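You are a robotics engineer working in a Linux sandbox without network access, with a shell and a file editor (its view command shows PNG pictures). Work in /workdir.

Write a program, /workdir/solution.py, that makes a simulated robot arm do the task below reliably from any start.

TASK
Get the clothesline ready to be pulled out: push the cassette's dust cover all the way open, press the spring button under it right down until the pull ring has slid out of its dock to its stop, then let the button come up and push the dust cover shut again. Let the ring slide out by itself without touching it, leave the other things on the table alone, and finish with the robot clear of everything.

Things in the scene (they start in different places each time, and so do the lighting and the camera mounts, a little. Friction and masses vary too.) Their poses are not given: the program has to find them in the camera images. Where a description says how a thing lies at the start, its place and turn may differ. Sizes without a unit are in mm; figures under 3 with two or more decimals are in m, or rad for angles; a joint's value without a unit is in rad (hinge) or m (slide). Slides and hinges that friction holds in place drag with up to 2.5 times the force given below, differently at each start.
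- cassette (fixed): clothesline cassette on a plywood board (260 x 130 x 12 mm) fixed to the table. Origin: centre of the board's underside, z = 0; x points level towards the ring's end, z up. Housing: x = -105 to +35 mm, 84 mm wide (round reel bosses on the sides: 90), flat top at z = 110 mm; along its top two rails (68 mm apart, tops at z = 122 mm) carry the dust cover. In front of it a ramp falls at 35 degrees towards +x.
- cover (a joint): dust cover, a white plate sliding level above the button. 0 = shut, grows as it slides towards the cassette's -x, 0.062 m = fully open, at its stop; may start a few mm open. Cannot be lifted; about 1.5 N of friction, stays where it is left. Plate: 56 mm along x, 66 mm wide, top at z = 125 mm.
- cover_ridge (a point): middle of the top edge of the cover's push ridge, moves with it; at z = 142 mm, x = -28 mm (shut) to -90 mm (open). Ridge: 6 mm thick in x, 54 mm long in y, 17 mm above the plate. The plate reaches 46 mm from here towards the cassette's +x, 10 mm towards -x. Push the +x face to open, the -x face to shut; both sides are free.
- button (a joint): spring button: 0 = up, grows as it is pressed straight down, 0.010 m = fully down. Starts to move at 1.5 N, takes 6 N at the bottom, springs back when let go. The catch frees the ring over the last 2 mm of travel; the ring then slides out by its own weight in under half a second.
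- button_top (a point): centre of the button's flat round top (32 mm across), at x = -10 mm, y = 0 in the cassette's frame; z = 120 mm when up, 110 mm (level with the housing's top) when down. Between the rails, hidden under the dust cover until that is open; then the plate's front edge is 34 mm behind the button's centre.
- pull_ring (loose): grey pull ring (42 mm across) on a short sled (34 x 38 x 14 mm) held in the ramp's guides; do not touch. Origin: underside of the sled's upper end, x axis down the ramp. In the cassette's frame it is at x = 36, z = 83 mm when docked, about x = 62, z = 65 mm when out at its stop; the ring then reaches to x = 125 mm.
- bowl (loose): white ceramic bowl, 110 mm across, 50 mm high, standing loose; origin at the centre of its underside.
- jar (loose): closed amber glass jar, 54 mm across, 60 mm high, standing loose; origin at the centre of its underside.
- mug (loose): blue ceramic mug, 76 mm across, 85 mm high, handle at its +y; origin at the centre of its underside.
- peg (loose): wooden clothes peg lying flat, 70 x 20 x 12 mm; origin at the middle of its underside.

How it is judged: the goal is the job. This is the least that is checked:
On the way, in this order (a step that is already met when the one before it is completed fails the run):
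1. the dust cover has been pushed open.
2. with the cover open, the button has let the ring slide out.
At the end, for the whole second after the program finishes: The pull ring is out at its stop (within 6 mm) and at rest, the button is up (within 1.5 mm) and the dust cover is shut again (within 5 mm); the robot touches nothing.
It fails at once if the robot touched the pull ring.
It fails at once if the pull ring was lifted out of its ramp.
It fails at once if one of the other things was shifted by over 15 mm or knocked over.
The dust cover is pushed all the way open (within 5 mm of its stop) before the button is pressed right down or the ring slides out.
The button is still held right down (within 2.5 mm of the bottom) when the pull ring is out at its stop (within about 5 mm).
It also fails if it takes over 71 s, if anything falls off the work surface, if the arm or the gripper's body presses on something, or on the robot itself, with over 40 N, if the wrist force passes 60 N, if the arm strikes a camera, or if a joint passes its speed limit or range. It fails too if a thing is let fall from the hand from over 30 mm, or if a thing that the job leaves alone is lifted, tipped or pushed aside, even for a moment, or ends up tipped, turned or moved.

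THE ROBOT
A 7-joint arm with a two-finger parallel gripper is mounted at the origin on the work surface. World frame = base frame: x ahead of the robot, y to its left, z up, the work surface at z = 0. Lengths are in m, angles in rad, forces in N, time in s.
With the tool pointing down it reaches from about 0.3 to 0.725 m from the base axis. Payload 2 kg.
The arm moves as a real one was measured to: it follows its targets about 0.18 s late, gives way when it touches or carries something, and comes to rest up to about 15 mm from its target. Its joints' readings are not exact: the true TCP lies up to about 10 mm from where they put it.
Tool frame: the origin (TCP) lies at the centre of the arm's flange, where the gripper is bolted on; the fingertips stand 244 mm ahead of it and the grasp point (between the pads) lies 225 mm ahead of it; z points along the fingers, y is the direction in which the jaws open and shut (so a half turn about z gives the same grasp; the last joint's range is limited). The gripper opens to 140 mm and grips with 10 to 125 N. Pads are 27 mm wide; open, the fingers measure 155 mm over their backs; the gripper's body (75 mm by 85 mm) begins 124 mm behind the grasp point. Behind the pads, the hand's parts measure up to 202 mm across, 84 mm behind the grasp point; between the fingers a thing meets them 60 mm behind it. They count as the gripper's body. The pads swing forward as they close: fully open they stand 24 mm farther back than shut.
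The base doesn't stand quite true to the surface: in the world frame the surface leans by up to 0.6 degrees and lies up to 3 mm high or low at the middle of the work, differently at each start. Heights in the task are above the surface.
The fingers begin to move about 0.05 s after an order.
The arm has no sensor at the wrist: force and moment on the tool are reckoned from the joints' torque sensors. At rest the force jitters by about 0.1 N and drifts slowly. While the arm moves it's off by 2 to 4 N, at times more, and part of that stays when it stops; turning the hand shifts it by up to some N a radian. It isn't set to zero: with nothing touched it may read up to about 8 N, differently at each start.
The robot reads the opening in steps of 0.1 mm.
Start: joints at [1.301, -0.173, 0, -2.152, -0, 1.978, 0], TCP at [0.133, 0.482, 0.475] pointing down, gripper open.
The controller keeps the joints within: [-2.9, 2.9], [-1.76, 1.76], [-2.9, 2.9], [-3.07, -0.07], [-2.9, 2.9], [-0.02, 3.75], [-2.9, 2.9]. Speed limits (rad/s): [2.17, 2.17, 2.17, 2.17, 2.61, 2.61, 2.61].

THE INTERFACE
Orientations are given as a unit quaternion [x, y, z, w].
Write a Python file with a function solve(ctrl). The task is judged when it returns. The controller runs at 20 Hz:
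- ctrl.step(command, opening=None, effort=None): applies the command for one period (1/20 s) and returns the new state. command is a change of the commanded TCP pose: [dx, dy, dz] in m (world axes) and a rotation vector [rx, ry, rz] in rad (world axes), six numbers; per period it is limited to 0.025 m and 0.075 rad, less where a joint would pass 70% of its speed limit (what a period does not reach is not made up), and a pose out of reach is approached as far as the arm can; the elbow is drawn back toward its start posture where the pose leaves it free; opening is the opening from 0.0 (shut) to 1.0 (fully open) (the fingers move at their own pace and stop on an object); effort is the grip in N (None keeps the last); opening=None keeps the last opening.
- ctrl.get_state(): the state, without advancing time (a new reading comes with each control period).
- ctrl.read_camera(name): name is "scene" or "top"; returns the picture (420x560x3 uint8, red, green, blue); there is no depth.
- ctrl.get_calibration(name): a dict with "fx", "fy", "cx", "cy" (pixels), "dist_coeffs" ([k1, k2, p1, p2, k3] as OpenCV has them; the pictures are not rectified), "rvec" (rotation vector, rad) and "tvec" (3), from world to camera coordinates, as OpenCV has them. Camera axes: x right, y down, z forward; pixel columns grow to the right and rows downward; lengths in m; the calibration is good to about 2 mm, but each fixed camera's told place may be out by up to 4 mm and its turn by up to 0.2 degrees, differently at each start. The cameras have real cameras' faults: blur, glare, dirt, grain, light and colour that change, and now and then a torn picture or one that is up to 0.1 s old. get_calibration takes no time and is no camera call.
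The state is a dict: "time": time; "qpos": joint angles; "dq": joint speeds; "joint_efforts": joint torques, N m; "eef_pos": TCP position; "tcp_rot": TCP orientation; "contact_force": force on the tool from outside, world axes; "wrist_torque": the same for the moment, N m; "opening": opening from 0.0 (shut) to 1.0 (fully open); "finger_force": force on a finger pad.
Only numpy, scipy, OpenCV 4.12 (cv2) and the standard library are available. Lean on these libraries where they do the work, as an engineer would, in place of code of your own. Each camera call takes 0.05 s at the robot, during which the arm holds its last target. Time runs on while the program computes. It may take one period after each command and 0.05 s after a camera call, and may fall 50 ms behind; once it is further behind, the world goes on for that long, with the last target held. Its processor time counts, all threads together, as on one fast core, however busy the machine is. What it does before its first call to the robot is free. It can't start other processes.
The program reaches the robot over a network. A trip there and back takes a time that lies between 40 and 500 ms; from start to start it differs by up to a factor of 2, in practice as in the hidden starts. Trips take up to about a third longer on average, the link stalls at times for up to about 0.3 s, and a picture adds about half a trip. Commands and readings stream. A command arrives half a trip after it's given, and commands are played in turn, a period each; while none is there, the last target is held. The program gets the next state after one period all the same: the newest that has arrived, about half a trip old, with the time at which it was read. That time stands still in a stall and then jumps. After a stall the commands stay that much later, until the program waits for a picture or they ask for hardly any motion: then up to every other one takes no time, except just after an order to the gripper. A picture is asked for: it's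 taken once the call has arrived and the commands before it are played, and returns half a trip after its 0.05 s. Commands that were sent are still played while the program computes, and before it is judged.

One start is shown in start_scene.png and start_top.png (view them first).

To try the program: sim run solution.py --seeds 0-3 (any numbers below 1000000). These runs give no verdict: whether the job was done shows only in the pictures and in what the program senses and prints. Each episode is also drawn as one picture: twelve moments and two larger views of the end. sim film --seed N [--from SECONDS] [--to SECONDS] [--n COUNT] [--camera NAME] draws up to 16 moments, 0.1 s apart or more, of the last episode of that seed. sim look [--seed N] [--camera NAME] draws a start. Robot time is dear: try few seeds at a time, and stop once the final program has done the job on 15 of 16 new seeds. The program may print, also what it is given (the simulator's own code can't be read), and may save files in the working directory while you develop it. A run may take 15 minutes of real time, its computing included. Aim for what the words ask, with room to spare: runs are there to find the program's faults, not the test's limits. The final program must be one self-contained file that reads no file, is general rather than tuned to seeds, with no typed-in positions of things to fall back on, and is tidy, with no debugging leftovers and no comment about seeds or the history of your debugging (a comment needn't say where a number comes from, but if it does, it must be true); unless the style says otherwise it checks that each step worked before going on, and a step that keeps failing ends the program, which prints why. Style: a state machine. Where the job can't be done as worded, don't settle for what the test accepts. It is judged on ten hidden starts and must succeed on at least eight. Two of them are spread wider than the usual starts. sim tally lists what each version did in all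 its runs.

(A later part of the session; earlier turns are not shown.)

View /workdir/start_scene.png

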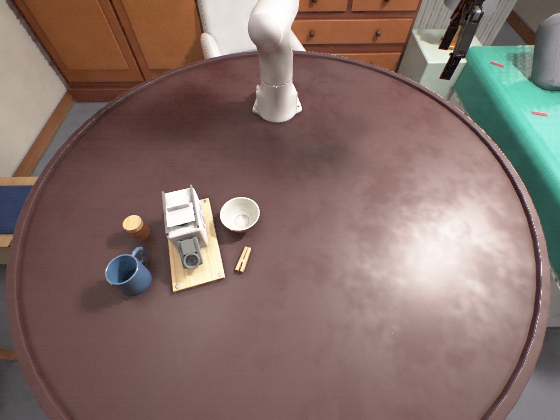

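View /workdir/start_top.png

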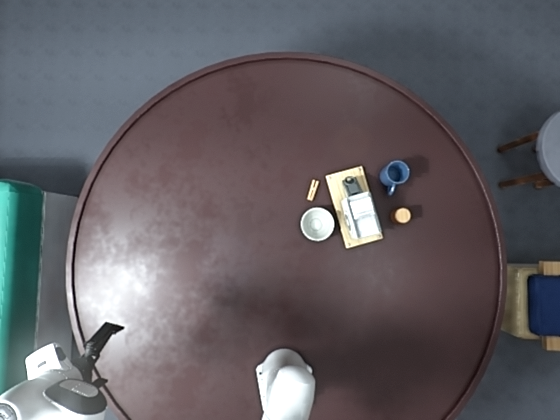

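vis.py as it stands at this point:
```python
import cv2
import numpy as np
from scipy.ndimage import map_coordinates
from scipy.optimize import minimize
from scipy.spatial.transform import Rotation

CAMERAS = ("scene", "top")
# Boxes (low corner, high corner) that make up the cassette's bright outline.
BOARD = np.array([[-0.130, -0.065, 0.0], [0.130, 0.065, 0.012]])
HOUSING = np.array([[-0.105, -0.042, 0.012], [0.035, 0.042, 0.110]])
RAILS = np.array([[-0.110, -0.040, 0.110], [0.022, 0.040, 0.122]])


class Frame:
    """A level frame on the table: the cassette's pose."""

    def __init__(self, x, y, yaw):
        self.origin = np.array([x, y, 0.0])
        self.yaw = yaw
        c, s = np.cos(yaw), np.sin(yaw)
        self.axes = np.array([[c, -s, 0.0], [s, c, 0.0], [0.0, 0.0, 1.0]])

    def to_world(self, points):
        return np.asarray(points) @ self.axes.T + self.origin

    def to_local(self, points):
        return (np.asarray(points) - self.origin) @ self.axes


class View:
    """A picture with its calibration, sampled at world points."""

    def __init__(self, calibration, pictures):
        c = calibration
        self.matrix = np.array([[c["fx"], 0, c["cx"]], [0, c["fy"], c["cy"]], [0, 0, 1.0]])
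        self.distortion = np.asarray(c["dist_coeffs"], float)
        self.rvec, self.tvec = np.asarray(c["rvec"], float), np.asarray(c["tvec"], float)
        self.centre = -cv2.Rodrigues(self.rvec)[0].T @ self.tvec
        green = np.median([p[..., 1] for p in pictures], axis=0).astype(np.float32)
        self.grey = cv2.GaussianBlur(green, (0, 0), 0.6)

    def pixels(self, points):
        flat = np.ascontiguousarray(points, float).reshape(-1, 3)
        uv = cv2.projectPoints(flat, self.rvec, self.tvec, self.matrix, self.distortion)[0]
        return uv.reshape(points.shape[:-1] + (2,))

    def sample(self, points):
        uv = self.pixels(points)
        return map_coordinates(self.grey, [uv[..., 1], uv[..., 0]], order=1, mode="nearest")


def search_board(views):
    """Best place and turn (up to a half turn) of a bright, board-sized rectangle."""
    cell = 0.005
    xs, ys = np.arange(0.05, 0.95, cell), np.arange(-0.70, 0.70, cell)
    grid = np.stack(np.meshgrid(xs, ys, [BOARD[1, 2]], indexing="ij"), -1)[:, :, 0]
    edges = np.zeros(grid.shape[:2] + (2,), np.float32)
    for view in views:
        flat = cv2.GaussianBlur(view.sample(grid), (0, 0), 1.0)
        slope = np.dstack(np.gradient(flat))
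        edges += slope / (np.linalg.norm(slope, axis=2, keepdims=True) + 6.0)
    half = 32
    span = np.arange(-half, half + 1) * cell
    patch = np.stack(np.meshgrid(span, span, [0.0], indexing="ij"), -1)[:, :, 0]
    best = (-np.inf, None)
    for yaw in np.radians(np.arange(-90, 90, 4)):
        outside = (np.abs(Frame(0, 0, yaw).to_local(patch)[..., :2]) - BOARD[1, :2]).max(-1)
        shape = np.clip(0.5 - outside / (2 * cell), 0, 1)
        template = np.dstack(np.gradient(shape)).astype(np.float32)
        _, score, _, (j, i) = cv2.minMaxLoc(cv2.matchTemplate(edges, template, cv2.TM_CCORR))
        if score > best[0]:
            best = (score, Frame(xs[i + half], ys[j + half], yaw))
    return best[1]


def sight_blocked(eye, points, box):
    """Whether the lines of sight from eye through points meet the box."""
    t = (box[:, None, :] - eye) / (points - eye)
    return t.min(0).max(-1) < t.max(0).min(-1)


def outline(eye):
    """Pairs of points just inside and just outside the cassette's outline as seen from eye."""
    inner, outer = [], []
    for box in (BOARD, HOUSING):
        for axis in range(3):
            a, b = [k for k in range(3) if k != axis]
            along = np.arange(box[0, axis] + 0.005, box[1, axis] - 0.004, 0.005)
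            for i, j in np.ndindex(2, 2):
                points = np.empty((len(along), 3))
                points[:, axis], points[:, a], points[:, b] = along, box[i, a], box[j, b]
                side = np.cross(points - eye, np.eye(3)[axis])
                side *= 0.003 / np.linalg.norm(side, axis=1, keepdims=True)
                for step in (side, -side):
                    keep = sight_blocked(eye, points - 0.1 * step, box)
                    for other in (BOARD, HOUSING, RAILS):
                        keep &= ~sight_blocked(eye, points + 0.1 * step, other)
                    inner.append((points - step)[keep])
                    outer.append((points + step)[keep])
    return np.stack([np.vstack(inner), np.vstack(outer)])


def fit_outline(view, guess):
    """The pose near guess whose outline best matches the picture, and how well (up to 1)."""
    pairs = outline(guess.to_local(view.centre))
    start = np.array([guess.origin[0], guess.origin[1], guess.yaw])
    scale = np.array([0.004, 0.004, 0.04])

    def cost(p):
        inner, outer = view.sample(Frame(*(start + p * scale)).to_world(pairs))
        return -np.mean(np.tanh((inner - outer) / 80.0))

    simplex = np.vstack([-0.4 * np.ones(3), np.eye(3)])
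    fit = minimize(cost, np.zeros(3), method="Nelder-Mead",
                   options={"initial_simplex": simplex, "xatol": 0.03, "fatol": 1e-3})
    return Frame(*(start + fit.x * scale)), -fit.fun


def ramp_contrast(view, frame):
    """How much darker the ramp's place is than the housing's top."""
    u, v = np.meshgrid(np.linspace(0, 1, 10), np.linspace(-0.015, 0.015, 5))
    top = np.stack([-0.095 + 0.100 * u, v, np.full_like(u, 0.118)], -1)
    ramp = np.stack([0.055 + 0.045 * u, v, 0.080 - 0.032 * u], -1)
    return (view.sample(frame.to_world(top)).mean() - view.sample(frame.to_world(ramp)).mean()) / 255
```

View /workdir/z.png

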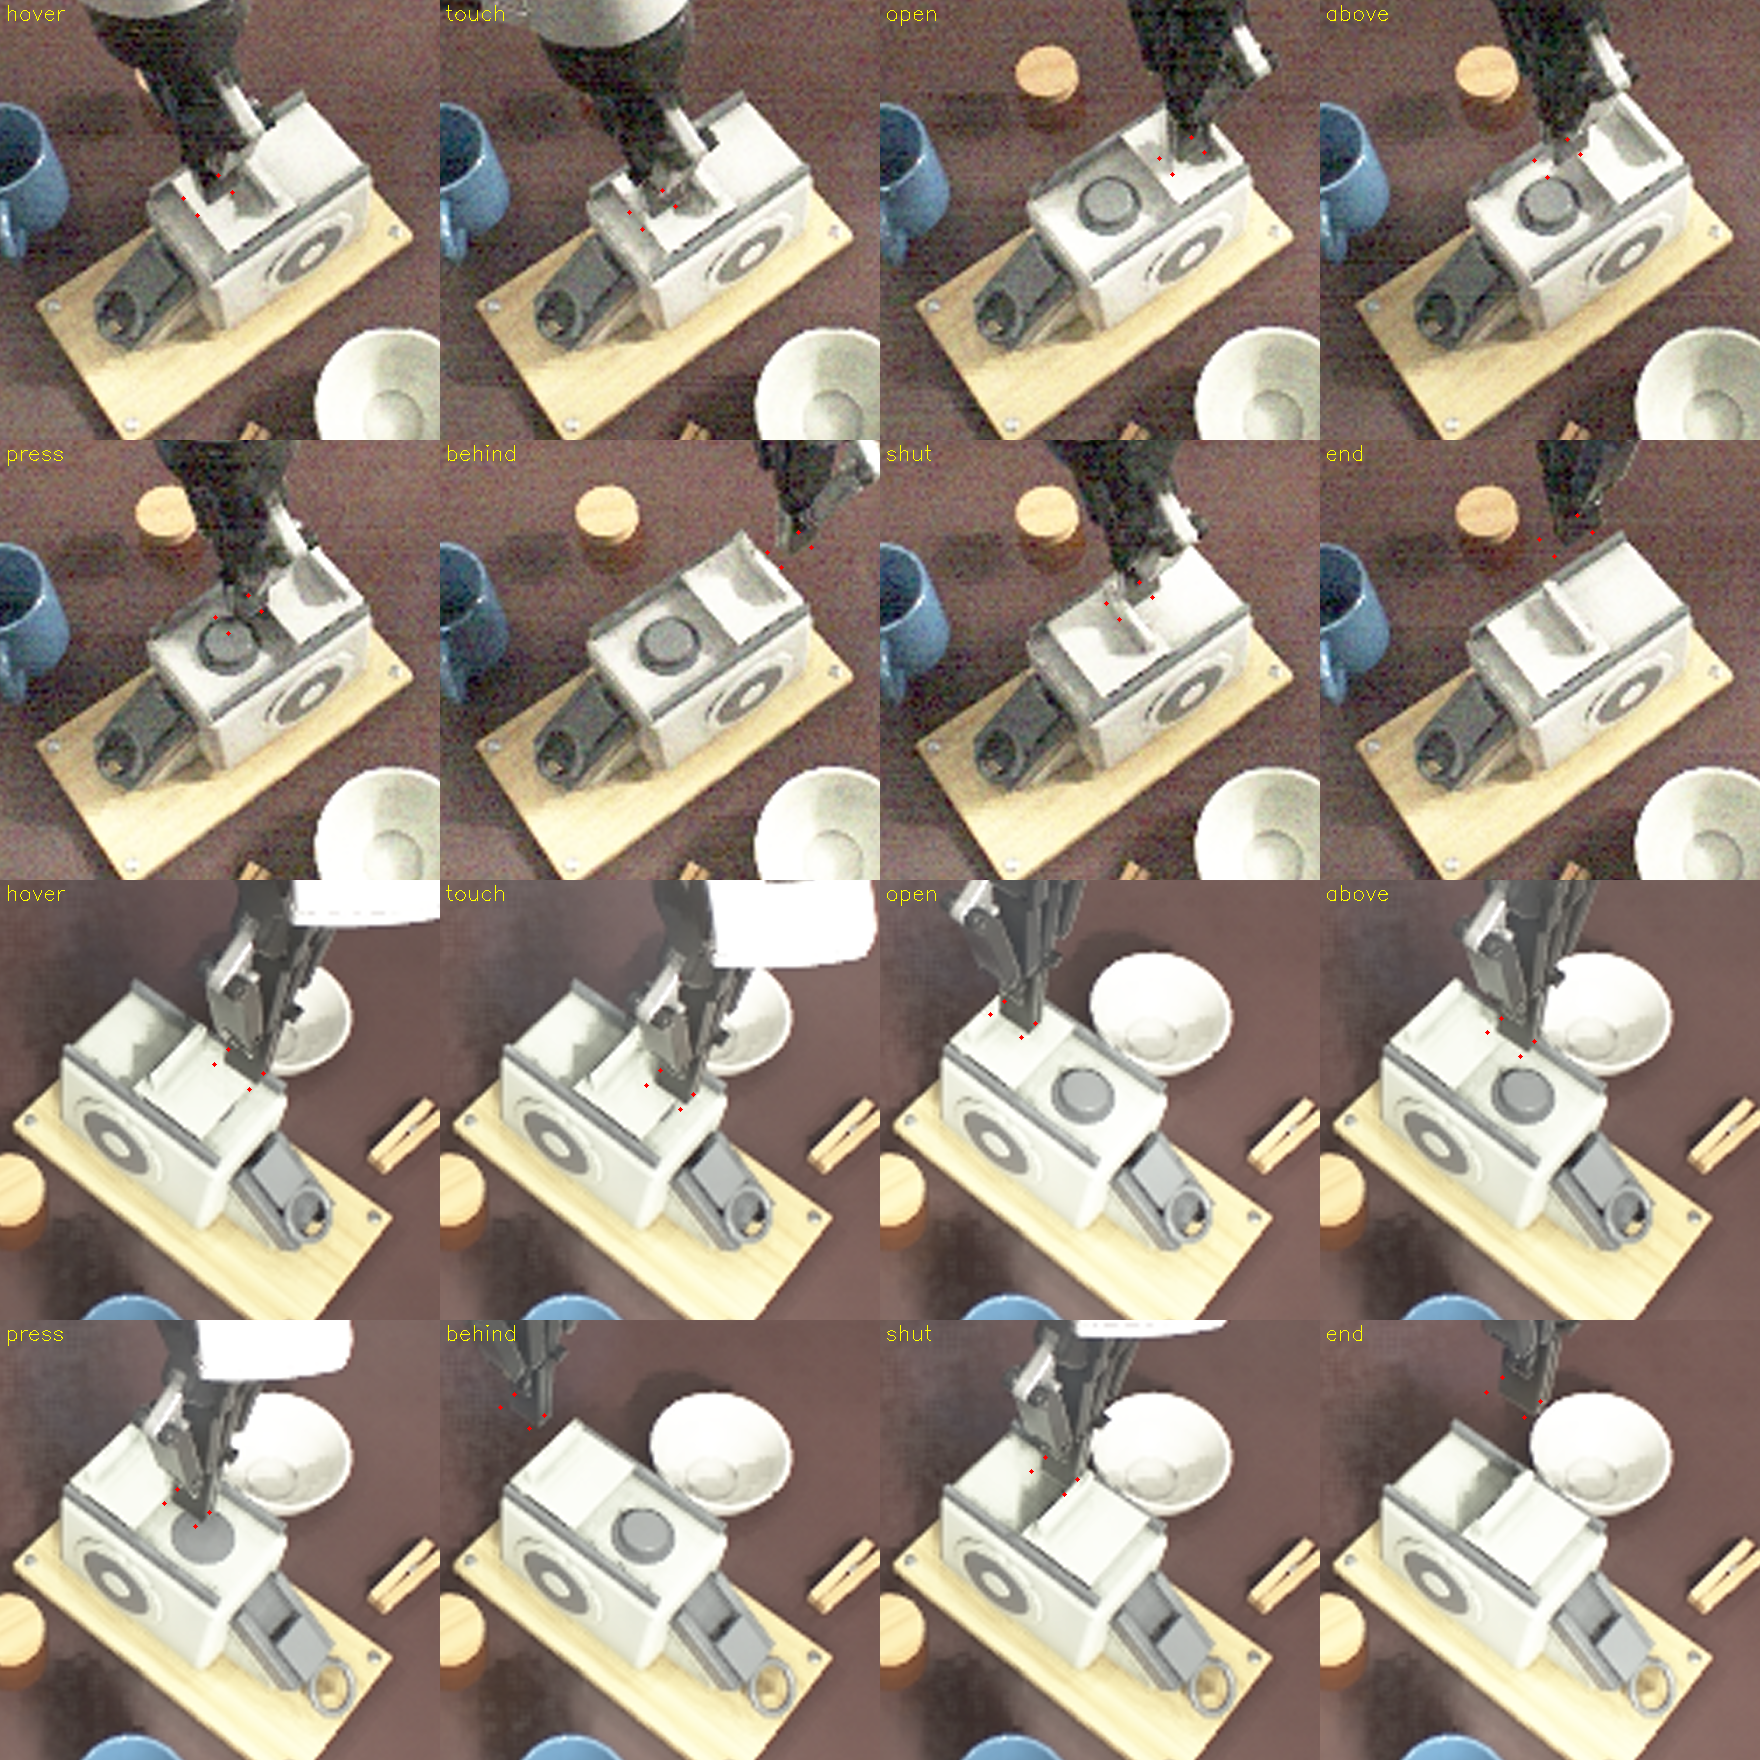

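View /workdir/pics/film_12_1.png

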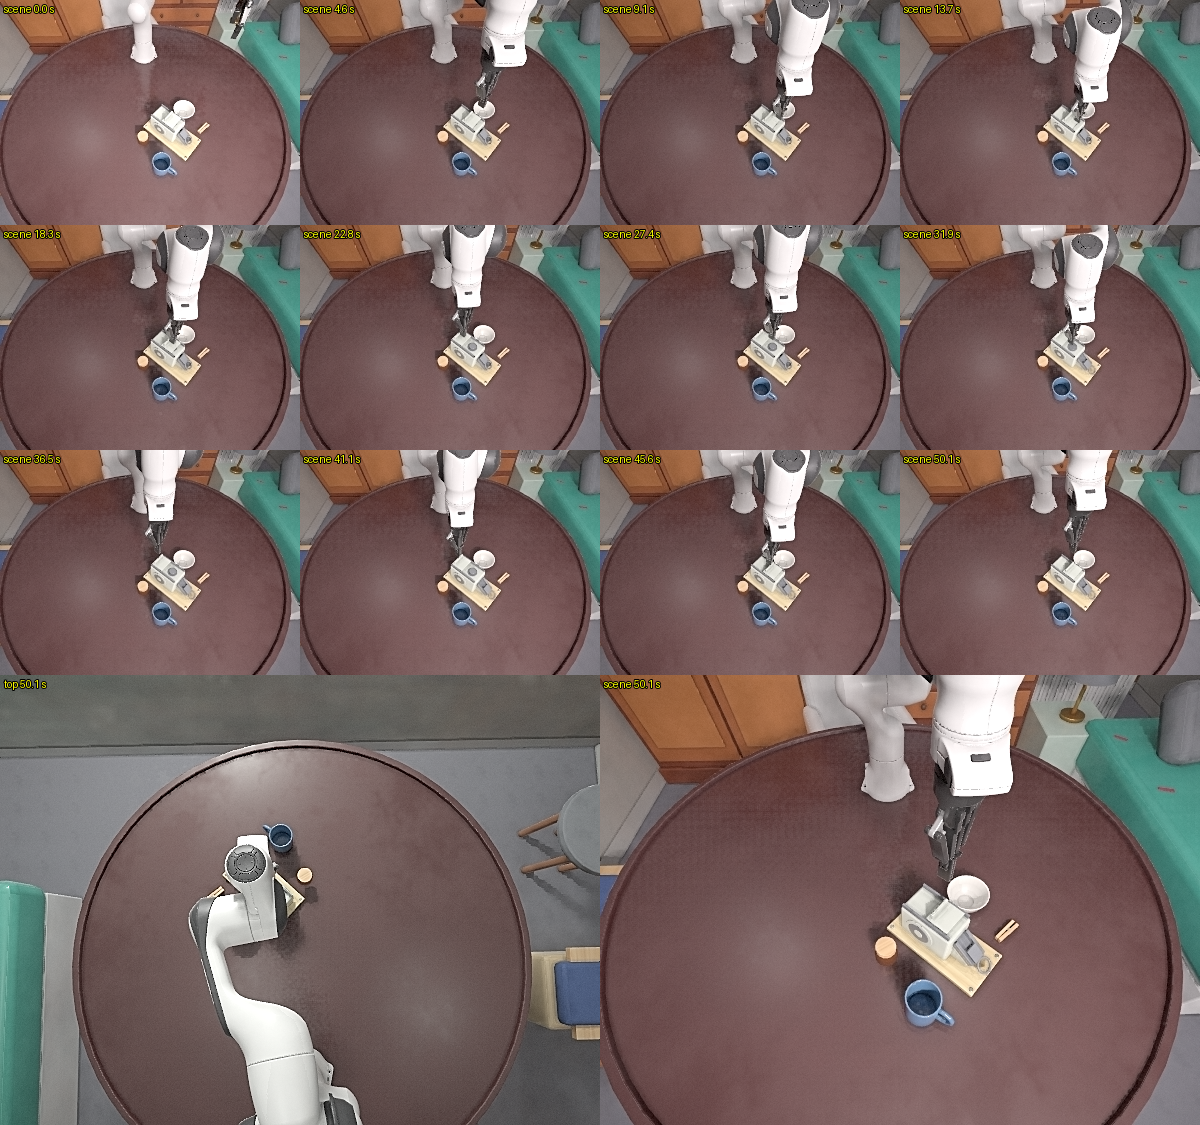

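```bash
cd /workdir; cat > v3.py <<'E'
import pickle,glob
from vis import *
a=np.radians(35);ax=np.array([[np.cos(a),0,-np.sin(a)],[0,1,0],[np.sin(a),0,np.cos(a)]])
S,Y=np.meshgrid(np.arange(-.01,.125,.001),np.arange(-.04,.04,.001),indexing='ij')
t=[]
def add(v,F):
    P=np.array([.036,0,.083])+np.stack([S,Y,S*0+.008],-1)@ax
    w=cv2.resize(v.sample(F.to_world(P)),None,fx=3,fy=3).astype(np.uint8);w=cv2.cvtColor(w,cv2.COLOR_GRAY2BGR)
    for s in(.0,.050,.0816): cv2.circle(w,(120,int((s+.01)*3000)),2,(0,0,255),-1)
    t.append(w)
for f in sorted(glob.glob('data/g_*')):
    d=pickle.load(open(f,'rb'));views=[View(d['cal'][n],d['img'][n]) for n in CAMERAS];g=search_board(views)
    add(views[0],fit_outline(views[0],g)[0])
for f in sorted(glob.glob('data/e_*')):
    d=pickle.load(open(f,'rb'));v=View(d['cal']['scene'],d['img']['scene']);F=fit_outline(v,Frame(*d['F']))[0]
    for k in(4,7): add(View(d['cal']['scene'],[d['pics'][k][1]]),F)
cv2.imwrite('z.png',np.vstack([np.hstack(t[:7]),np.hstack(t[7:])]))
E
python v3.py
```

View /workdir/z.png

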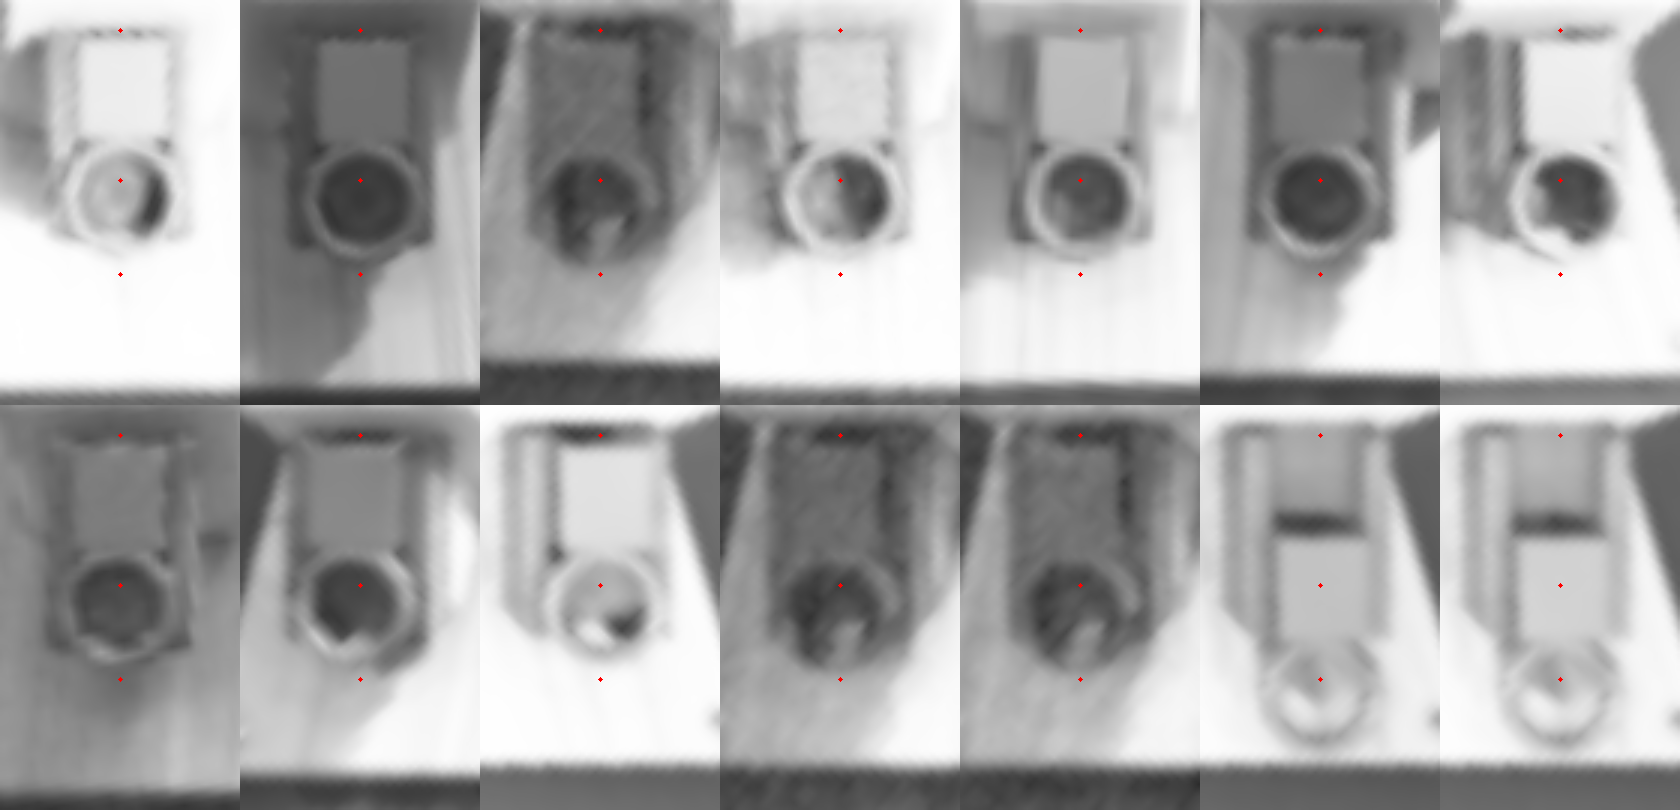

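```bash
cd /workdir; cat > solution.py <<'E'
"""Open the clothesline cassette's dust cover, release the pull ring, shut the cover.

The cassette is found by its outline in both cameras. All pushing is done with the
tips of the shut fingers. The cover's height and its open stop are found by touch, and
the later moves are measured from them, which cancels most of the camera and arm errors.
Lengths are in m and, unless named otherwise, in the cassette's frame.
"""
from collections import deque
from enum import Enum, auto

import cv2
import numpy as np
from scipy.optimize import minimize
from scipy.spatial.transform import Rotation

CAMERAS = ("scene", "top")
PERIOD = 0.05
GIVE_UP_TIME = 63.0
MAX_TRIES = 3
X, Y, Z = np.eye(3)

# The cassette. Boxes are (low corner, high corner).
BOARD = np.array([[-0.130, -0.065, 0.005], [0.130, 0.065, 0.012]])  # its well-lit upper part
HOUSING = np.array([[-0.105, -0.042, 0.012], [0.035, 0.042, 0.110]])
RAILS = [np.array([[-0.105, y - 0.003, 0.110], [0.025, y + 0.003, 0.122]]) for y in (-0.037, 0.037)]
PLATE_TOP = 0.125
RIDGE_TOP = 0.142
RIDGE_OPEN_X = -0.090
RIDGE_THICKNESS = 0.006
COVER_TRAVEL = 0.062
BUTTON_X = -0.010
BUTTON_DOWN_Z = 0.110
RAMP_ORIGIN = np.array([0.036, 0.0, 0.083])
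RAMP_AXES = Rotation.from_euler("y", 35, degrees=True).as_matrix()
RING_DOCKED = np.array([0.055, 0.0, 0.008])  # the ring's centre along the ramp's axes
RING_RADIUS = 0.018  # to the middle of its wire
RING_TRAVEL = 0.0316

# The hand. The jaws shut along the cassette's y, so the pads' width lies along its x.
TIP_OFFSET = np.array([0.0, 0.0, 0.244])
TIP_WIDTH = 0.027
GRIP_FORCE = 60.0

# The plan.
TRAVEL_Z = 0.230
HOVER_Z = 0.162
PROBE_X = 0.004  # on the shut cover's plate, in front of the ridge
PUSH_HEIGHT = 0.006  # above the plate
OPEN_STOP_X = RIDGE_OPEN_X + (RIDGE_THICKNESS + TIP_WIDTH) / 2  # the fingertip at the open stop
RIDGE_SPAN = RIDGE_THICKNESS + TIP_WIDTH  # the fingertip from one face of the ridge to the other
PRESS_SHIFTS_Y = (0.0, 0.012, -0.012)


class StepFailed(Exception):
    """A step did not work; `retry` is the state to try again from, if there is one."""

    def __init__(self, reason, retry=None):
        super().__init__(reason)
        self.retry = retry


class Frame:
    """A level frame on the table: the cassette's pose."""

    def __init__(self, x, y, yaw):
        self.pose = np.array([x, y, yaw])
        self.origin = np.array([x, y, 0.0])
        self.yaw = yaw
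        c, s = np.cos(yaw), np.sin(yaw)
        self.axes = np.array([[c, -s, 0.0], [s, c, 0.0], [0.0, 0.0, 1.0]])

    def to_world(self, points):
        return points @ self.axes.T + self.origin

    def to_local(self, points):
        return (points - self.origin) @ self.axes


# ---------------------------------------------------------------- vision

class View:
    """The median of three pictures from one camera, to be sampled at world points."""

    def __init__(self, ctrl, name):
        c = ctrl.get_calibration(name)
        self.matrix = np.array([[c["fx"], 0, c["cx"]], [0, c["fy"], c["cy"]], [0, 0, 1.0]])
        self.distortion = np.asarray(c["dist_coeffs"], float)
        self.rvec, self.tvec = np.asarray(c["rvec"], float), np.asarray(c["tvec"], float)
        self.eye = -cv2.Rodrigues(self.rvec)[0].T @ self.tvec
        picture = np.median([ctrl.read_camera(name) for _ in range(3)], axis=0)
        self.picture = cv2.GaussianBlur(picture.astype(np.float32), (0, 0), 0.6)

    def colour(self, points):
        flat = np.ascontiguousarray(points, float).reshape(-1, 3)
        pixels = cv2.projectPoints(flat, self.rvec, self.tvec, self.matrix, self.distortion)[0]
        pixels = pixels.reshape(-1, points.shape[-2], 2).astype(np.float32)
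        values = cv2.remap(self.picture, pixels, None, cv2.INTER_LINEAR,
                           borderMode=cv2.BORDER_REPLICATE)
        return values.reshape(points.shape)

    def brightness(self, points):
        """The green channel, in which the cassette stands out best from the red-brown table."""
        return self.colour(points)[..., 1]


def level_grid(xs, ys, z):
    return np.stack(np.meshgrid(xs, ys, [z], indexing="ij"), -1)[:, :, 0]


def search_board(views):
    """The place and turn (up to a half turn) of the best bright, board-sized rectangle."""
    cell, half = 0.005, 32
    xs, ys = np.arange(0.0, 1.0, cell), np.arange(-0.75, 0.75, cell)
    table = level_grid(xs, ys, BOARD[1, 2])
    edges = np.zeros(table.shape[:2] + (2,), np.float32)
    for view in views:
        slope = np.dstack(np.gradient(cv2.GaussianBlur(view.brightness(table), (0, 0), 1.0)))
        edges += slope / (np.linalg.norm(slope, axis=2, keepdims=True) + 6.0)
    span = np.arange(-half, half + 1) * cell
    patch = level_grid(span, span, 0.0)
    matches = []
    for yaw in np.radians(np.arange(-90, 90, 4)):
        outside = (np.abs(Frame(0, 0, yaw).to_local(patch)[..., :2]) - BOARD[1, :2]).max(-1)
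        template = np.dstack(np.gradient(np.clip(0.5 - outside / (2 * cell), 0, 1)))
        scores = cv2.matchTemplate(edges, template.astype(np.float32), cv2.TM_CCORR)
        _, score, _, (j, i) = cv2.minMaxLoc(scores)
        matches.append((score, xs[i + half], ys[j + half], yaw))
    return Frame(*max(matches)[1:])


def sight_meets(eye, points, box):
    """Whether the lines of sight from eye through points meet the box."""
    t = (box[:, None, :] - eye) / (points - eye)
    return t.min(0).max(-1) < t.max(0).min(-1)


def outline(eye):
    """Points just inside and just outside the cassette's outline as seen from eye."""
    inner, outer = [], []
    for box in (BOARD, HOUSING):
        for axis, i, j in np.ndindex(3, 2, 2):
            a, b = (axis + 1) % 3, (axis + 2) % 3
            along = np.arange(box[0, axis] + 0.005, box[1, axis] - 0.004, 0.005)
            edge = np.empty((len(along), 3))
            edge[:, axis], edge[:, a], edge[:, b] = along, box[i, a], box[j, b]
            across = np.cross(edge - eye, np.eye(3)[axis])
            across *= 0.003 / np.linalg.norm(across, axis=1, keepdims=True)
            for out in (across, -across):
                keep = sight_meets(eye, edge - 0.1 * out, box)
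                for other in (BOARD, HOUSING, *RAILS):
                    keep &= ~sight_meets(eye, edge + 0.1 * out, other)
                inner.append((edge - out)[keep])
                outer.append((edge + out)[keep])
    return np.stack([np.vstack(inner), np.vstack(outer)])


def fit_outline(view, guess):
    """The pose near guess whose outline matches the picture best, and how well (up to 1)."""
    pairs = outline(guess.to_local(view.eye))
    scale = np.array([0.004, 0.004, 0.04])

    def cost(change):
        inner, outer = view.brightness(Frame(*(guess.pose + change * scale)).to_world(pairs))
        return -np.mean(np.tanh((inner - outer) / 80.0))

    simplex = np.vstack([np.full(3, -0.4), np.eye(3)])
    fit = minimize(cost, np.zeros(3), method="Nelder-Mead",
                   options={"initial_simplex": simplex, "xatol": 0.03, "fatol": 1e-3})
    return Frame(*(guess.pose + fit.x * scale)), -fit.fun


def on_ramp(points):
    return RAMP_ORIGIN + points @ RAMP_AXES.T


def ramp_contrast(view, frame):
    """How clearly (-1 to 1) the ramp is darker than the housing's top; tells the ends apart."""
    across = np.linspace(-0.015, 0.015, 5)
    top = level_grid(np.linspace(-0.095, 0.005, 12), across, 0.118)
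    ramp = on_ramp(level_grid(np.linspace(0.010, 0.065, 12), across, RING_DOCKED[2]))
    light, dark = (view.brightness(frame.to_world(p)).mean() for p in (top, ramp))
    return np.tanh((light - dark) / 40.0)


def find_cassette(views):
    """The cassette's pose as each view has it, and the poorer of the matches."""
    x, y, yaw = search_board(views).pose
    options = []
    for turn in (0.0, np.pi):
        frames, matches = zip(*(fit_outline(view, Frame(x, y, yaw + turn)) for view in views))
        score = sum(matches) + 0.5 * sum(map(ramp_contrast, views, frames))
        options.append((score, frames, min(matches)))
    return max(options, key=lambda option: option[0])[1:]


def ring_travel(docked, now, frame):
    """How far the ring has slid between two views: where its front arc has newly appeared."""
    travels = np.arange(0.008, 0.044, 0.001)
    centres = RING_DOCKED + level_grid(travels, np.linspace(-0.003, 0.003, 5), 0.0)
    angles = np.radians(np.linspace(-80, 80, 21))
    arc = np.stack([np.cos(angles), np.sin(angles), np.zeros_like(angles)], -1)
    changes = []
    for radius in RING_RADIUS + np.array([-0.006, 0.0, 0.006]):
        points = frame.to_world(on_ramp(centres[:, :, None] + radius * arc))
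        changes.append(now.colour(points) - docked.colour(points))
    inside, wire, outside = changes
    strength = np.linalg.norm((wire - (inside + outside) / 2).mean(axis=2), axis=-1).max(axis=1)
    return travels[strength.argmax()] if strength.max() > 8.0 else 0.0


# ---------------------------------------------------------------- motion

def smooth_steps(duration):
    """Fractions of the way, one for each period, of a minimum-jerk move."""
    u = np.linspace(0.0, 1.0, int(np.ceil(duration / PERIOD)) + 1)[1:]
    return u ** 3 * (10 - 15 * u + 6 * u ** 2)


class Finger:
    """Steers the tip of the shut fingers in the cassette's frame.

    The arm is soft and friction leaves it short of its target, so the commanded point
    is the wanted point (`goal`) plus a `trim` that integrates the measured error.
    """

    TRIM_GAIN = 1.3  # 1/s
    TRIM_LIMIT = 0.025
    LAG_STEPS = 9  # periods from a command to the reading that shows it
    FORCE_LIMIT = 25.0
    LEAD_LIMIT = 0.070  # how far a push may command past the tip

    def __init__(self, ctrl, frame):
        self.ctrl, self.frame = ctrl, frame
        self.readings = deque(maxlen=40)
        self._note(ctrl.get_state())
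        self.goal = self.tip
        self.trim = np.zeros(3)
        self.commanded = self.tip

    def _note(self, state):
        self.time = state["time"]
        self.opening = state["opening"]
        self.rotation = Rotation.from_quat(state["tcp_rot"])
        self.tip = self.frame.to_local(state["eef_pos"] + self.rotation.apply(TIP_OFFSET))
        self.readings.append((self.time, self.tip, state["contact_force"] @ self.frame.axes))

    def _step(self, held=np.zeros(3), turn=np.zeros(3)):
        """One period; the error is trimmed away along the axes marked in `held`."""
        change = self.TRIM_GAIN * PERIOD * held * (self.goal - self.tip)
        self.trim = np.clip(self.trim + change, -self.TRIM_LIMIT, self.TRIM_LIMIT)
        shift = self.goal + self.trim - self.commanded
        self.commanded = self.commanded + shift
        command = np.concatenate([self.frame.axes @ shift, turn])
        self._note(self.ctrl.step(command, opening=0.0, effort=GRIP_FORCE))

    @property
    def force(self):
        return np.mean([force for _, _, force in list(self.readings)[-4:]], axis=0)

    def stalled(self, direction):
        """Whether the tip has made hardly any way along direction in the last 0.4 s."""
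        earlier = [tip for time, tip, _ in self.readings if time <= self.time - 0.4]
        return bool(earlier) and abs((self.tip - earlier[-1]) @ direction) < 0.001

    def wait(self, duration):
        for _ in range(round(duration / PERIOD)):
            self._step()

    def swing_to(self, target):
        """Go round the base to target, turning the pads' width along the cassette's x."""
        ends = self.frame.to_world(np.array([self.goal, target]))
        radii, bearings = np.hypot(ends[:, 0], ends[:, 1]), np.arctan2(ends[:, 1], ends[:, 0])
        yaw = bearings[1] + (self.frame.yaw - bearings[1] + np.pi / 2) % np.pi - np.pi / 2
        turn = (Rotation.from_euler("xz", [np.pi, yaw]) * self.rotation.inv()).as_rotvec()
        duration = 1.2 + 1.1 * max(abs(bearings[1] - bearings[0]), np.linalg.norm(turn))
        done = 0.0
        for part in smooth_steps(duration):
            radius, bearing, z = (a + part * (b - a) for a, b in (radii, bearings, ends[:, 2]))
            point = np.array([radius * np.cos(bearing), radius * np.sin(bearing), z])
            self.goal = self.frame.to_local(point)
            self._step(turn=(part - done) * turn)
            done = part

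    def move(self, x=None, y=None, z=None):
        """Go straight to a point; coordinates that are left out stay as they are."""
        start, trim = self.goal, self.trim
        way = np.array([0.0 if new is None else new - old for new, old in zip((x, y, z), start)])
        fade = np.abs(way) > 0.015  # friction's trim does not carry over to a new stroke
        for part in smooth_steps(0.4 + 8.0 * np.linalg.norm(way)):
            self.goal = start + part * way
            self.trim = trim * (1 - part * fade)
            self._step()

    def settle(self, tolerance=(0.003, 0.003, 0.003)):
        """Bring the tip onto its goal."""
        self.wait(self.LAG_STEPS * PERIOD)
        force, good = self.force, 0
        for _ in range(round(4.0 / PERIOD)):
            self._step(held=np.ones(3))
            good = good + 1 if np.all(np.abs(self.goal - self.tip) < tolerance) else 0
            if good == 4:
                return
            if np.linalg.norm(self.force - force) > 12.0:
                raise StepFailed("the hand met something on its way")
        if np.any(np.abs(self.goal - self.tip) > 2.5 * np.asarray(tolerance)):
            raise StepFailed("the arm does not reach its goal")

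    def push(self, direction, speed, force, reach):
        """Advance along an axis until something stops the tip with `force`.

        Returns where the tip stopped, still pressing, or None if it met no stop
        before its coordinate on that axis passed `reach`.
        """
        unloaded = self.force
        axis = np.abs(direction)
        while (self.tip - reach * axis) @ direction < 0:
            load = (unloaded - self.force) @ direction
            if load > force and self.stalled(direction):
                return self.tip
            lead = (self.commanded - self.tip) @ direction
            if load > self.FORCE_LIMIT or lead > self.LEAD_LIMIT:
                return self.tip
            self.goal = self.goal + speed * PERIOD * direction
            self._step(held=1 - axis)
        return None


# ---------------------------------------------------------------- the job

class State(Enum):
    LOCATE = auto()
    APPROACH = auto()
    PROBE_COVER = auto()
    OPEN_COVER = auto()
    PRESS_BUTTON = auto()
    SHUT_COVER = auto()
    WITHDRAW = auto()
    DONE = auto()


class Job:
    """The state machine: each state's method checks its own work and returns the next state."""

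    def __init__(self, ctrl):
        self.ctrl = ctrl
        self.failures = dict.fromkeys(State, 0)
        self.finger = None
        self.scene_frame = None  # the cassette's pose as the scene camera has it
        self.docked_view = None
        self.probe_x = PROBE_X
        self.plate_z = None  # as the arm reads it on touching the plate
        self.open_x = None  # as the arm reads it with the cover at its open stop

    def run(self):
        state = State.LOCATE
        while state is not State.DONE:
            try:
                if self.ctrl.get_state()["time"] > GIVE_UP_TIME and state is not State.WITHDRAW:
                    raise StepFailed("out of time")
                state = getattr(self, state.name.lower())()
            except StepFailed as failure:
                print(f"{state.name} failed: {failure}")
                self.failures[state] += 1
                if failure.retry is None or self.failures[state] >= MAX_TRIES:
                    print("Giving up: the job is not done.")
                    if self.finger:
                        self.rise()
                    return
                state = failure.retry
        print("Done: the ring is out and the cover is shut.")

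    def rise(self):
        self.finger.move(self.finger.tip[0], self.finger.tip[1], TRAVEL_Z)
        self.finger.wait(0.7)

    def locate(self):
        views = [View(self.ctrl, name) for name in CAMERAS]
        (scene, top), match = find_cassette(views)
        if match < 0.3:
            raise StepFailed(f"no clear outline of the cassette (match {match:.2f})", State.LOCATE)
        if np.linalg.norm(scene.origin - top.origin) > 0.022 or abs(scene.yaw - top.yaw) > 0.07:
            raise StepFailed("the cameras disagree on the cassette's pose", State.LOCATE)
        self.scene_frame = scene
        frame = Frame(*(scene.pose + top.pose) / 2)
        self.finger = Finger(self.ctrl, frame)
        print(f"Cassette at x {frame.origin[0]:.3f}, y {frame.origin[1]:.3f}, "
              f"turned {np.degrees(frame.yaw):.0f} degrees.")
        return State.APPROACH

    def approach(self):
        self.finger.swing_to(np.array([self.probe_x, 0.0, TRAVEL_Z]))
        if self.finger.opening > 0.05:
            raise StepFailed("the fingers are not shut", State.APPROACH)
        return State.PROBE_COVER

    def probe_cover(self):
        """Touch the cover's plate from above to learn its height."""
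        finger = self.finger
        finger.move(z=HOVER_Z)
        finger.move(x=self.probe_x, y=0.0)
        finger.settle((0.003, 0.003, 0.006))
        touch = finger.push(-Z, speed=0.018, force=5.0, reach=PLATE_TOP - 0.016)
        if touch is None or touch[2] > PLATE_TOP + 0.016:
            self.probe_x += -0.010 if touch is None else 0.010
            raise StepFailed("the cover's plate is not at its height", State.PROBE_COVER)
        self.plate_z = touch[2]
        print(f"Cover's plate felt at z {self.plate_z:.4f}.")
        return State.OPEN_COVER

    def push_cover(self, direction, reach):
        """Push the ridge to a stop, then back away from it. Returns the tip's x at the stop."""
        finger = self.finger
        finger.move(z=self.plate_z + PUSH_HEIGHT)
        finger.settle((0.006, 0.004, 0.002))
        stop = finger.push(direction, speed=0.030, force=9.0, reach=reach)
        finger.move(x=finger.tip[0] - 0.015 * direction[0])
        return None if stop is None else stop[0]

    def open_cover(self):
        stop = self.push_cover(-X, reach=OPEN_STOP_X - 0.022)
        if stop is None:
            self.probe_x += 0.010
            raise StepFailed("the finger passed over the ridge", State.PROBE_COVER)
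        if stop > self.probe_x - 0.008:
            self.probe_x -= 0.010
            raise StepFailed("the finger is caught in front of the cover", State.PROBE_COVER)
        if stop > OPEN_STOP_X + 0.020:
            raise StepFailed("the cover stuck short of its stop", State.OPEN_COVER)
        self.open_x = stop
        print(f"Cover open, stop felt at x {stop:.4f}.")
        return State.PRESS_BUTTON

    def press_button(self):
        """Hold the button down until the camera has shown the ring out, then let it up."""
        finger = self.finger
        above = self.plate_z + 0.010
        bottom = self.plate_z + BUTTON_DOWN_Z - PLATE_TOP
        finger.move(self.open_x + BUTTON_X - OPEN_STOP_X,
                    PRESS_SHIFTS_Y[self.failures[State.PRESS_BUTTON]], above)
        finger.settle((0.003, 0.003, 0.005))
        if self.docked_view is None:
            self.docked_view = View(self.ctrl, "scene")
        finger.push(-Z, speed=0.020, force=11.0, reach=bottom - 0.010)
        finger.wait(1.0)
        travel = ring_travel(self.docked_view, View(self.ctrl, "scene"), self.scene_frame)
        short = finger.tip[2] - bottom
        finger.move(z=above)
        report = f"button {short * 1e3:.1f} mm from its bottom, ring out by {travel * 1e3:.0f} mm"
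        if abs(travel - RING_TRAVEL) > 0.005:
            raise StepFailed(report, State.PRESS_BUTTON)
        print(f"Pressed: {report}.")
        return State.SHUT_COVER

    def shut_cover(self):
        finger = self.finger
        behind = self.open_x - RIDGE_SPAN
        shut = behind + COVER_TRAVEL
        clear = self.plate_z + RIDGE_TOP - PLATE_TOP + 0.018
        finger.move(z=clear)
        finger.settle((0.015, 0.015, 0.007))
        finger.move(x=behind - 0.018, y=0.0)
        finger.settle((0.006, 0.006, 0.007))
        stop = self.push_cover(X, reach=shut + 0.012)
        if stop is None:
            raise StepFailed("the finger missed the ridge", State.SHUT_COVER)
        if stop < shut - 0.003:
            raise StepFailed(f"the cover stuck {(shut - stop) * 1e3:.0f} mm short", State.SHUT_COVER)
        print(f"Cover shut, after {(stop - behind) * 1e3:.1f} mm of travel.")
        return State.WITHDRAW

    def withdraw(self):
        self.rise()
        if self.finger.tip[2] < TRAVEL_Z - 0.030:
            raise StepFailed("the hand is not clear of the cassette", State.WITHDRAW)
        return State.DONE


def solve(ctrl):
    Job(ctrl).run()
E
cat > wrap.txt <<'E'

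_solve=solve
def solve(ctrl):
    import pickle
    L=[];pics=[]
    class C:
        get_state=staticmethod(ctrl.get_state);get_calibration=staticmethod(ctrl.get_calibration)
        def step(s,c,**k):
            st=ctrl.step(c,**k);f=job.finger
            L.append(np.r_[f.time,f.commanded,f.tip,f.readings[-1][2],0,0,0,f.goal,st['qpos']]);return st
        def read_camera(s,n):
            im=ctrl.read_camera(n);pics.append((n,im,job.finger.tip if job.finger else None));return im
    c=C();job=Job(c);job.run();c.read_camera('scene')
    cal={n:ctrl.get_calibration(n) for n in CAMERAS};key='%.5f'%abs(cal['scene']['tvec'][0]);print('key',key)
    pickle.dump(dict(L=np.array(L),pics=pics,cal=cal,F=job.finger.frame.pose if job.finger else None,S=job.scene_frame.pose if job.finger else None,plate=job.plate_z,open=job.open_x),open(f'data/r_{key}.pkl','wb'))
E
cat > t1.py <<'E'
import pickle,glob,time
from solution import *
class C:
    def __init__(s,d): s.d=d;s.i={n:iter(d['img'][n]) for n in CAMERAS}
    def get_calibration(s,n): return s.d['cal'][n]
    def read_camera(s,n): return next(s.i[n])
for f in sorted(glob.glob('data/g_*')):
    c=C(pickle.load(open(f,'rb')));t=time.process_time();vs=[View(c,n) for n in CAMERAS];(a,b),m=find_cassette(vs)
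    fl=Frame(*a.pose+[0,0,np.pi])
    print(a.pose.round(3),((a.pose-b.pose)*1e3).round(1),round(m,2),np.round([[ramp_contrast(v,k) for v in vs] for k in(a,fl)],2).ravel(),round(time.process_time()-t,2))
E
python t1.py && cat solution.py wrap.txt > dev.py && sim run dev.py --seeds 0,2,6,9
```

```text
[ 0.528 -0.113  0.5  ] [-6.   0.5  2.1] 0.79 [ 0.82  0.26 -0.34 -0.19] 0.27
[ 0.591  0.261 -0.496] [-2.   2.8 -7.8] 0.73 [ 0.99  1.    0.42 -0.88] 0.23
[ 0.635 -0.049 -0.868] [-8.4 -4.   6.6] 0.81 [ 1.    1.   -0.96 -0.98] 0.23
[ 0.555  0.217 -0.382] [-1.3 -1.9  5.3] 0.78 [ 0.95  0.86 -0.56 -0.54] 0.24
[ 0.543 -0.039  0.148] [ 0.8  2.5 -1. ] 0.81 [ 0.98  0.96 -0.72 -0.77] 0.23
[ 0.631  0.116 -0.752] [-1.1  1.8  9.1] 0.86 [ 1.    1.   -0.95 -0.97] 0.23
[0.552 0.169 0.513] [ 3.9  0.9 -3.5] 0.73 [ 0.95  0.99  0.02 -0.93] 0.23
[ 0.499  0.026 -0.22 ] [1.2 3.2 4.5] 0.72 [ 0.99  1.   -0.49 -0.98] 0.23
[ 0.56  -0.031 -0.723] [-3.6  1.6 11.1] 0.84 [ 1.    1.   -0.92 -0.98] 0.23
[0.604 0.127 0.806] [ 4.9 -6.5 -3.7] 0.86 [ 0.86  0.49 -0.38 -0.27] 0.23
seed 0: ran (41.02 s, 0.24 s of it while the program computed)
  peaks (forces smoothed over 0.04 s; joint_speed as a share of its limit): {'wrist_N': 15.45, 'joint_speed': 0.23}
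  printed:
    Cassette at x 0.639, y -0.047, turned -50 degrees.
    Cover's plate felt at z 0.1319.
    Cover open, stop felt at x -0.0654.
    Pressed: button -0.2 mm from its bottom, ring out by 33 mm.
    Cover shut, after 64.0 mm of travel.
    Done: the ring is out and the cover is shut.
    key 0.00992
seed 2: ran (38.75 s, 0.23 s of it while the program computed)
  peaks (forces smoothed over 0.04 s; joint_speed as a share of its limit): {'wrist_N': 13.76, 'joint_speed': 0.22}
  printed:
    Cassette at x 0.562, y -0.032, turned -42 degrees.
    Cover's plate felt at z 0.1282.
    Cover open, stop felt at x -0.0677.
    Pressed: button 0.1 mm from its bottom, ring out by 31 mm.
    Cover shut, after 63.9 mm of travel.
    Done: the ring is out and the cover is shut.
    key 0.03934
seed 6: ran (36.43 s, 0.23 s of it while the program computed)
  peaks (forces smoothed over 0.04 s; joint_speed as a share of its limit): {'wrist_N': 14.49, 'joint_speed': 0.23}
  printed:
    Cassette at x 0.499, y 0.024, turned -13 degrees.
    Cover's plate felt at z 0.1314.
    Cover open, stop felt at x -0.0662.
    Pressed: button 0.1 mm from its bottom, ring out by 34 mm.
    Cover shut, after 63.1 mm of travel.
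    Done: the ring is out and the cover is shut.
    key 0.02702
seed 9: ran (39.13 s, 0.23 s of it while the program computed)
  peaks (forces smoothed over 0.04 s; joint_speed as a share of its limit): {'wrist_N': 16.4, 'joint_speed': 0.27}
  printed:
    Cassette at x 0.531, y -0.113, turned 29 degrees.
    Cover's plate felt at z 0.1285.
    Cover open, stop felt at x -0.0778.
    Pressed: button 0.0 mm from its bottom, ring out by 27 mm.
    Cover shut, after 63.4 mm of travel.
    Done: the ring is out and the cover is shut.
    key 0.00141
seed 0 drawn, picture: /workdir/pics/film_16_0.png
seed 2 drawn, picture: /workdir/pics/film_16_2.png
seed 6 drawn, picture: /workdir/pics/film_16_6.png
seed 9 drawn, picture: /workdir/pics/film_16_9.png
4 run
```

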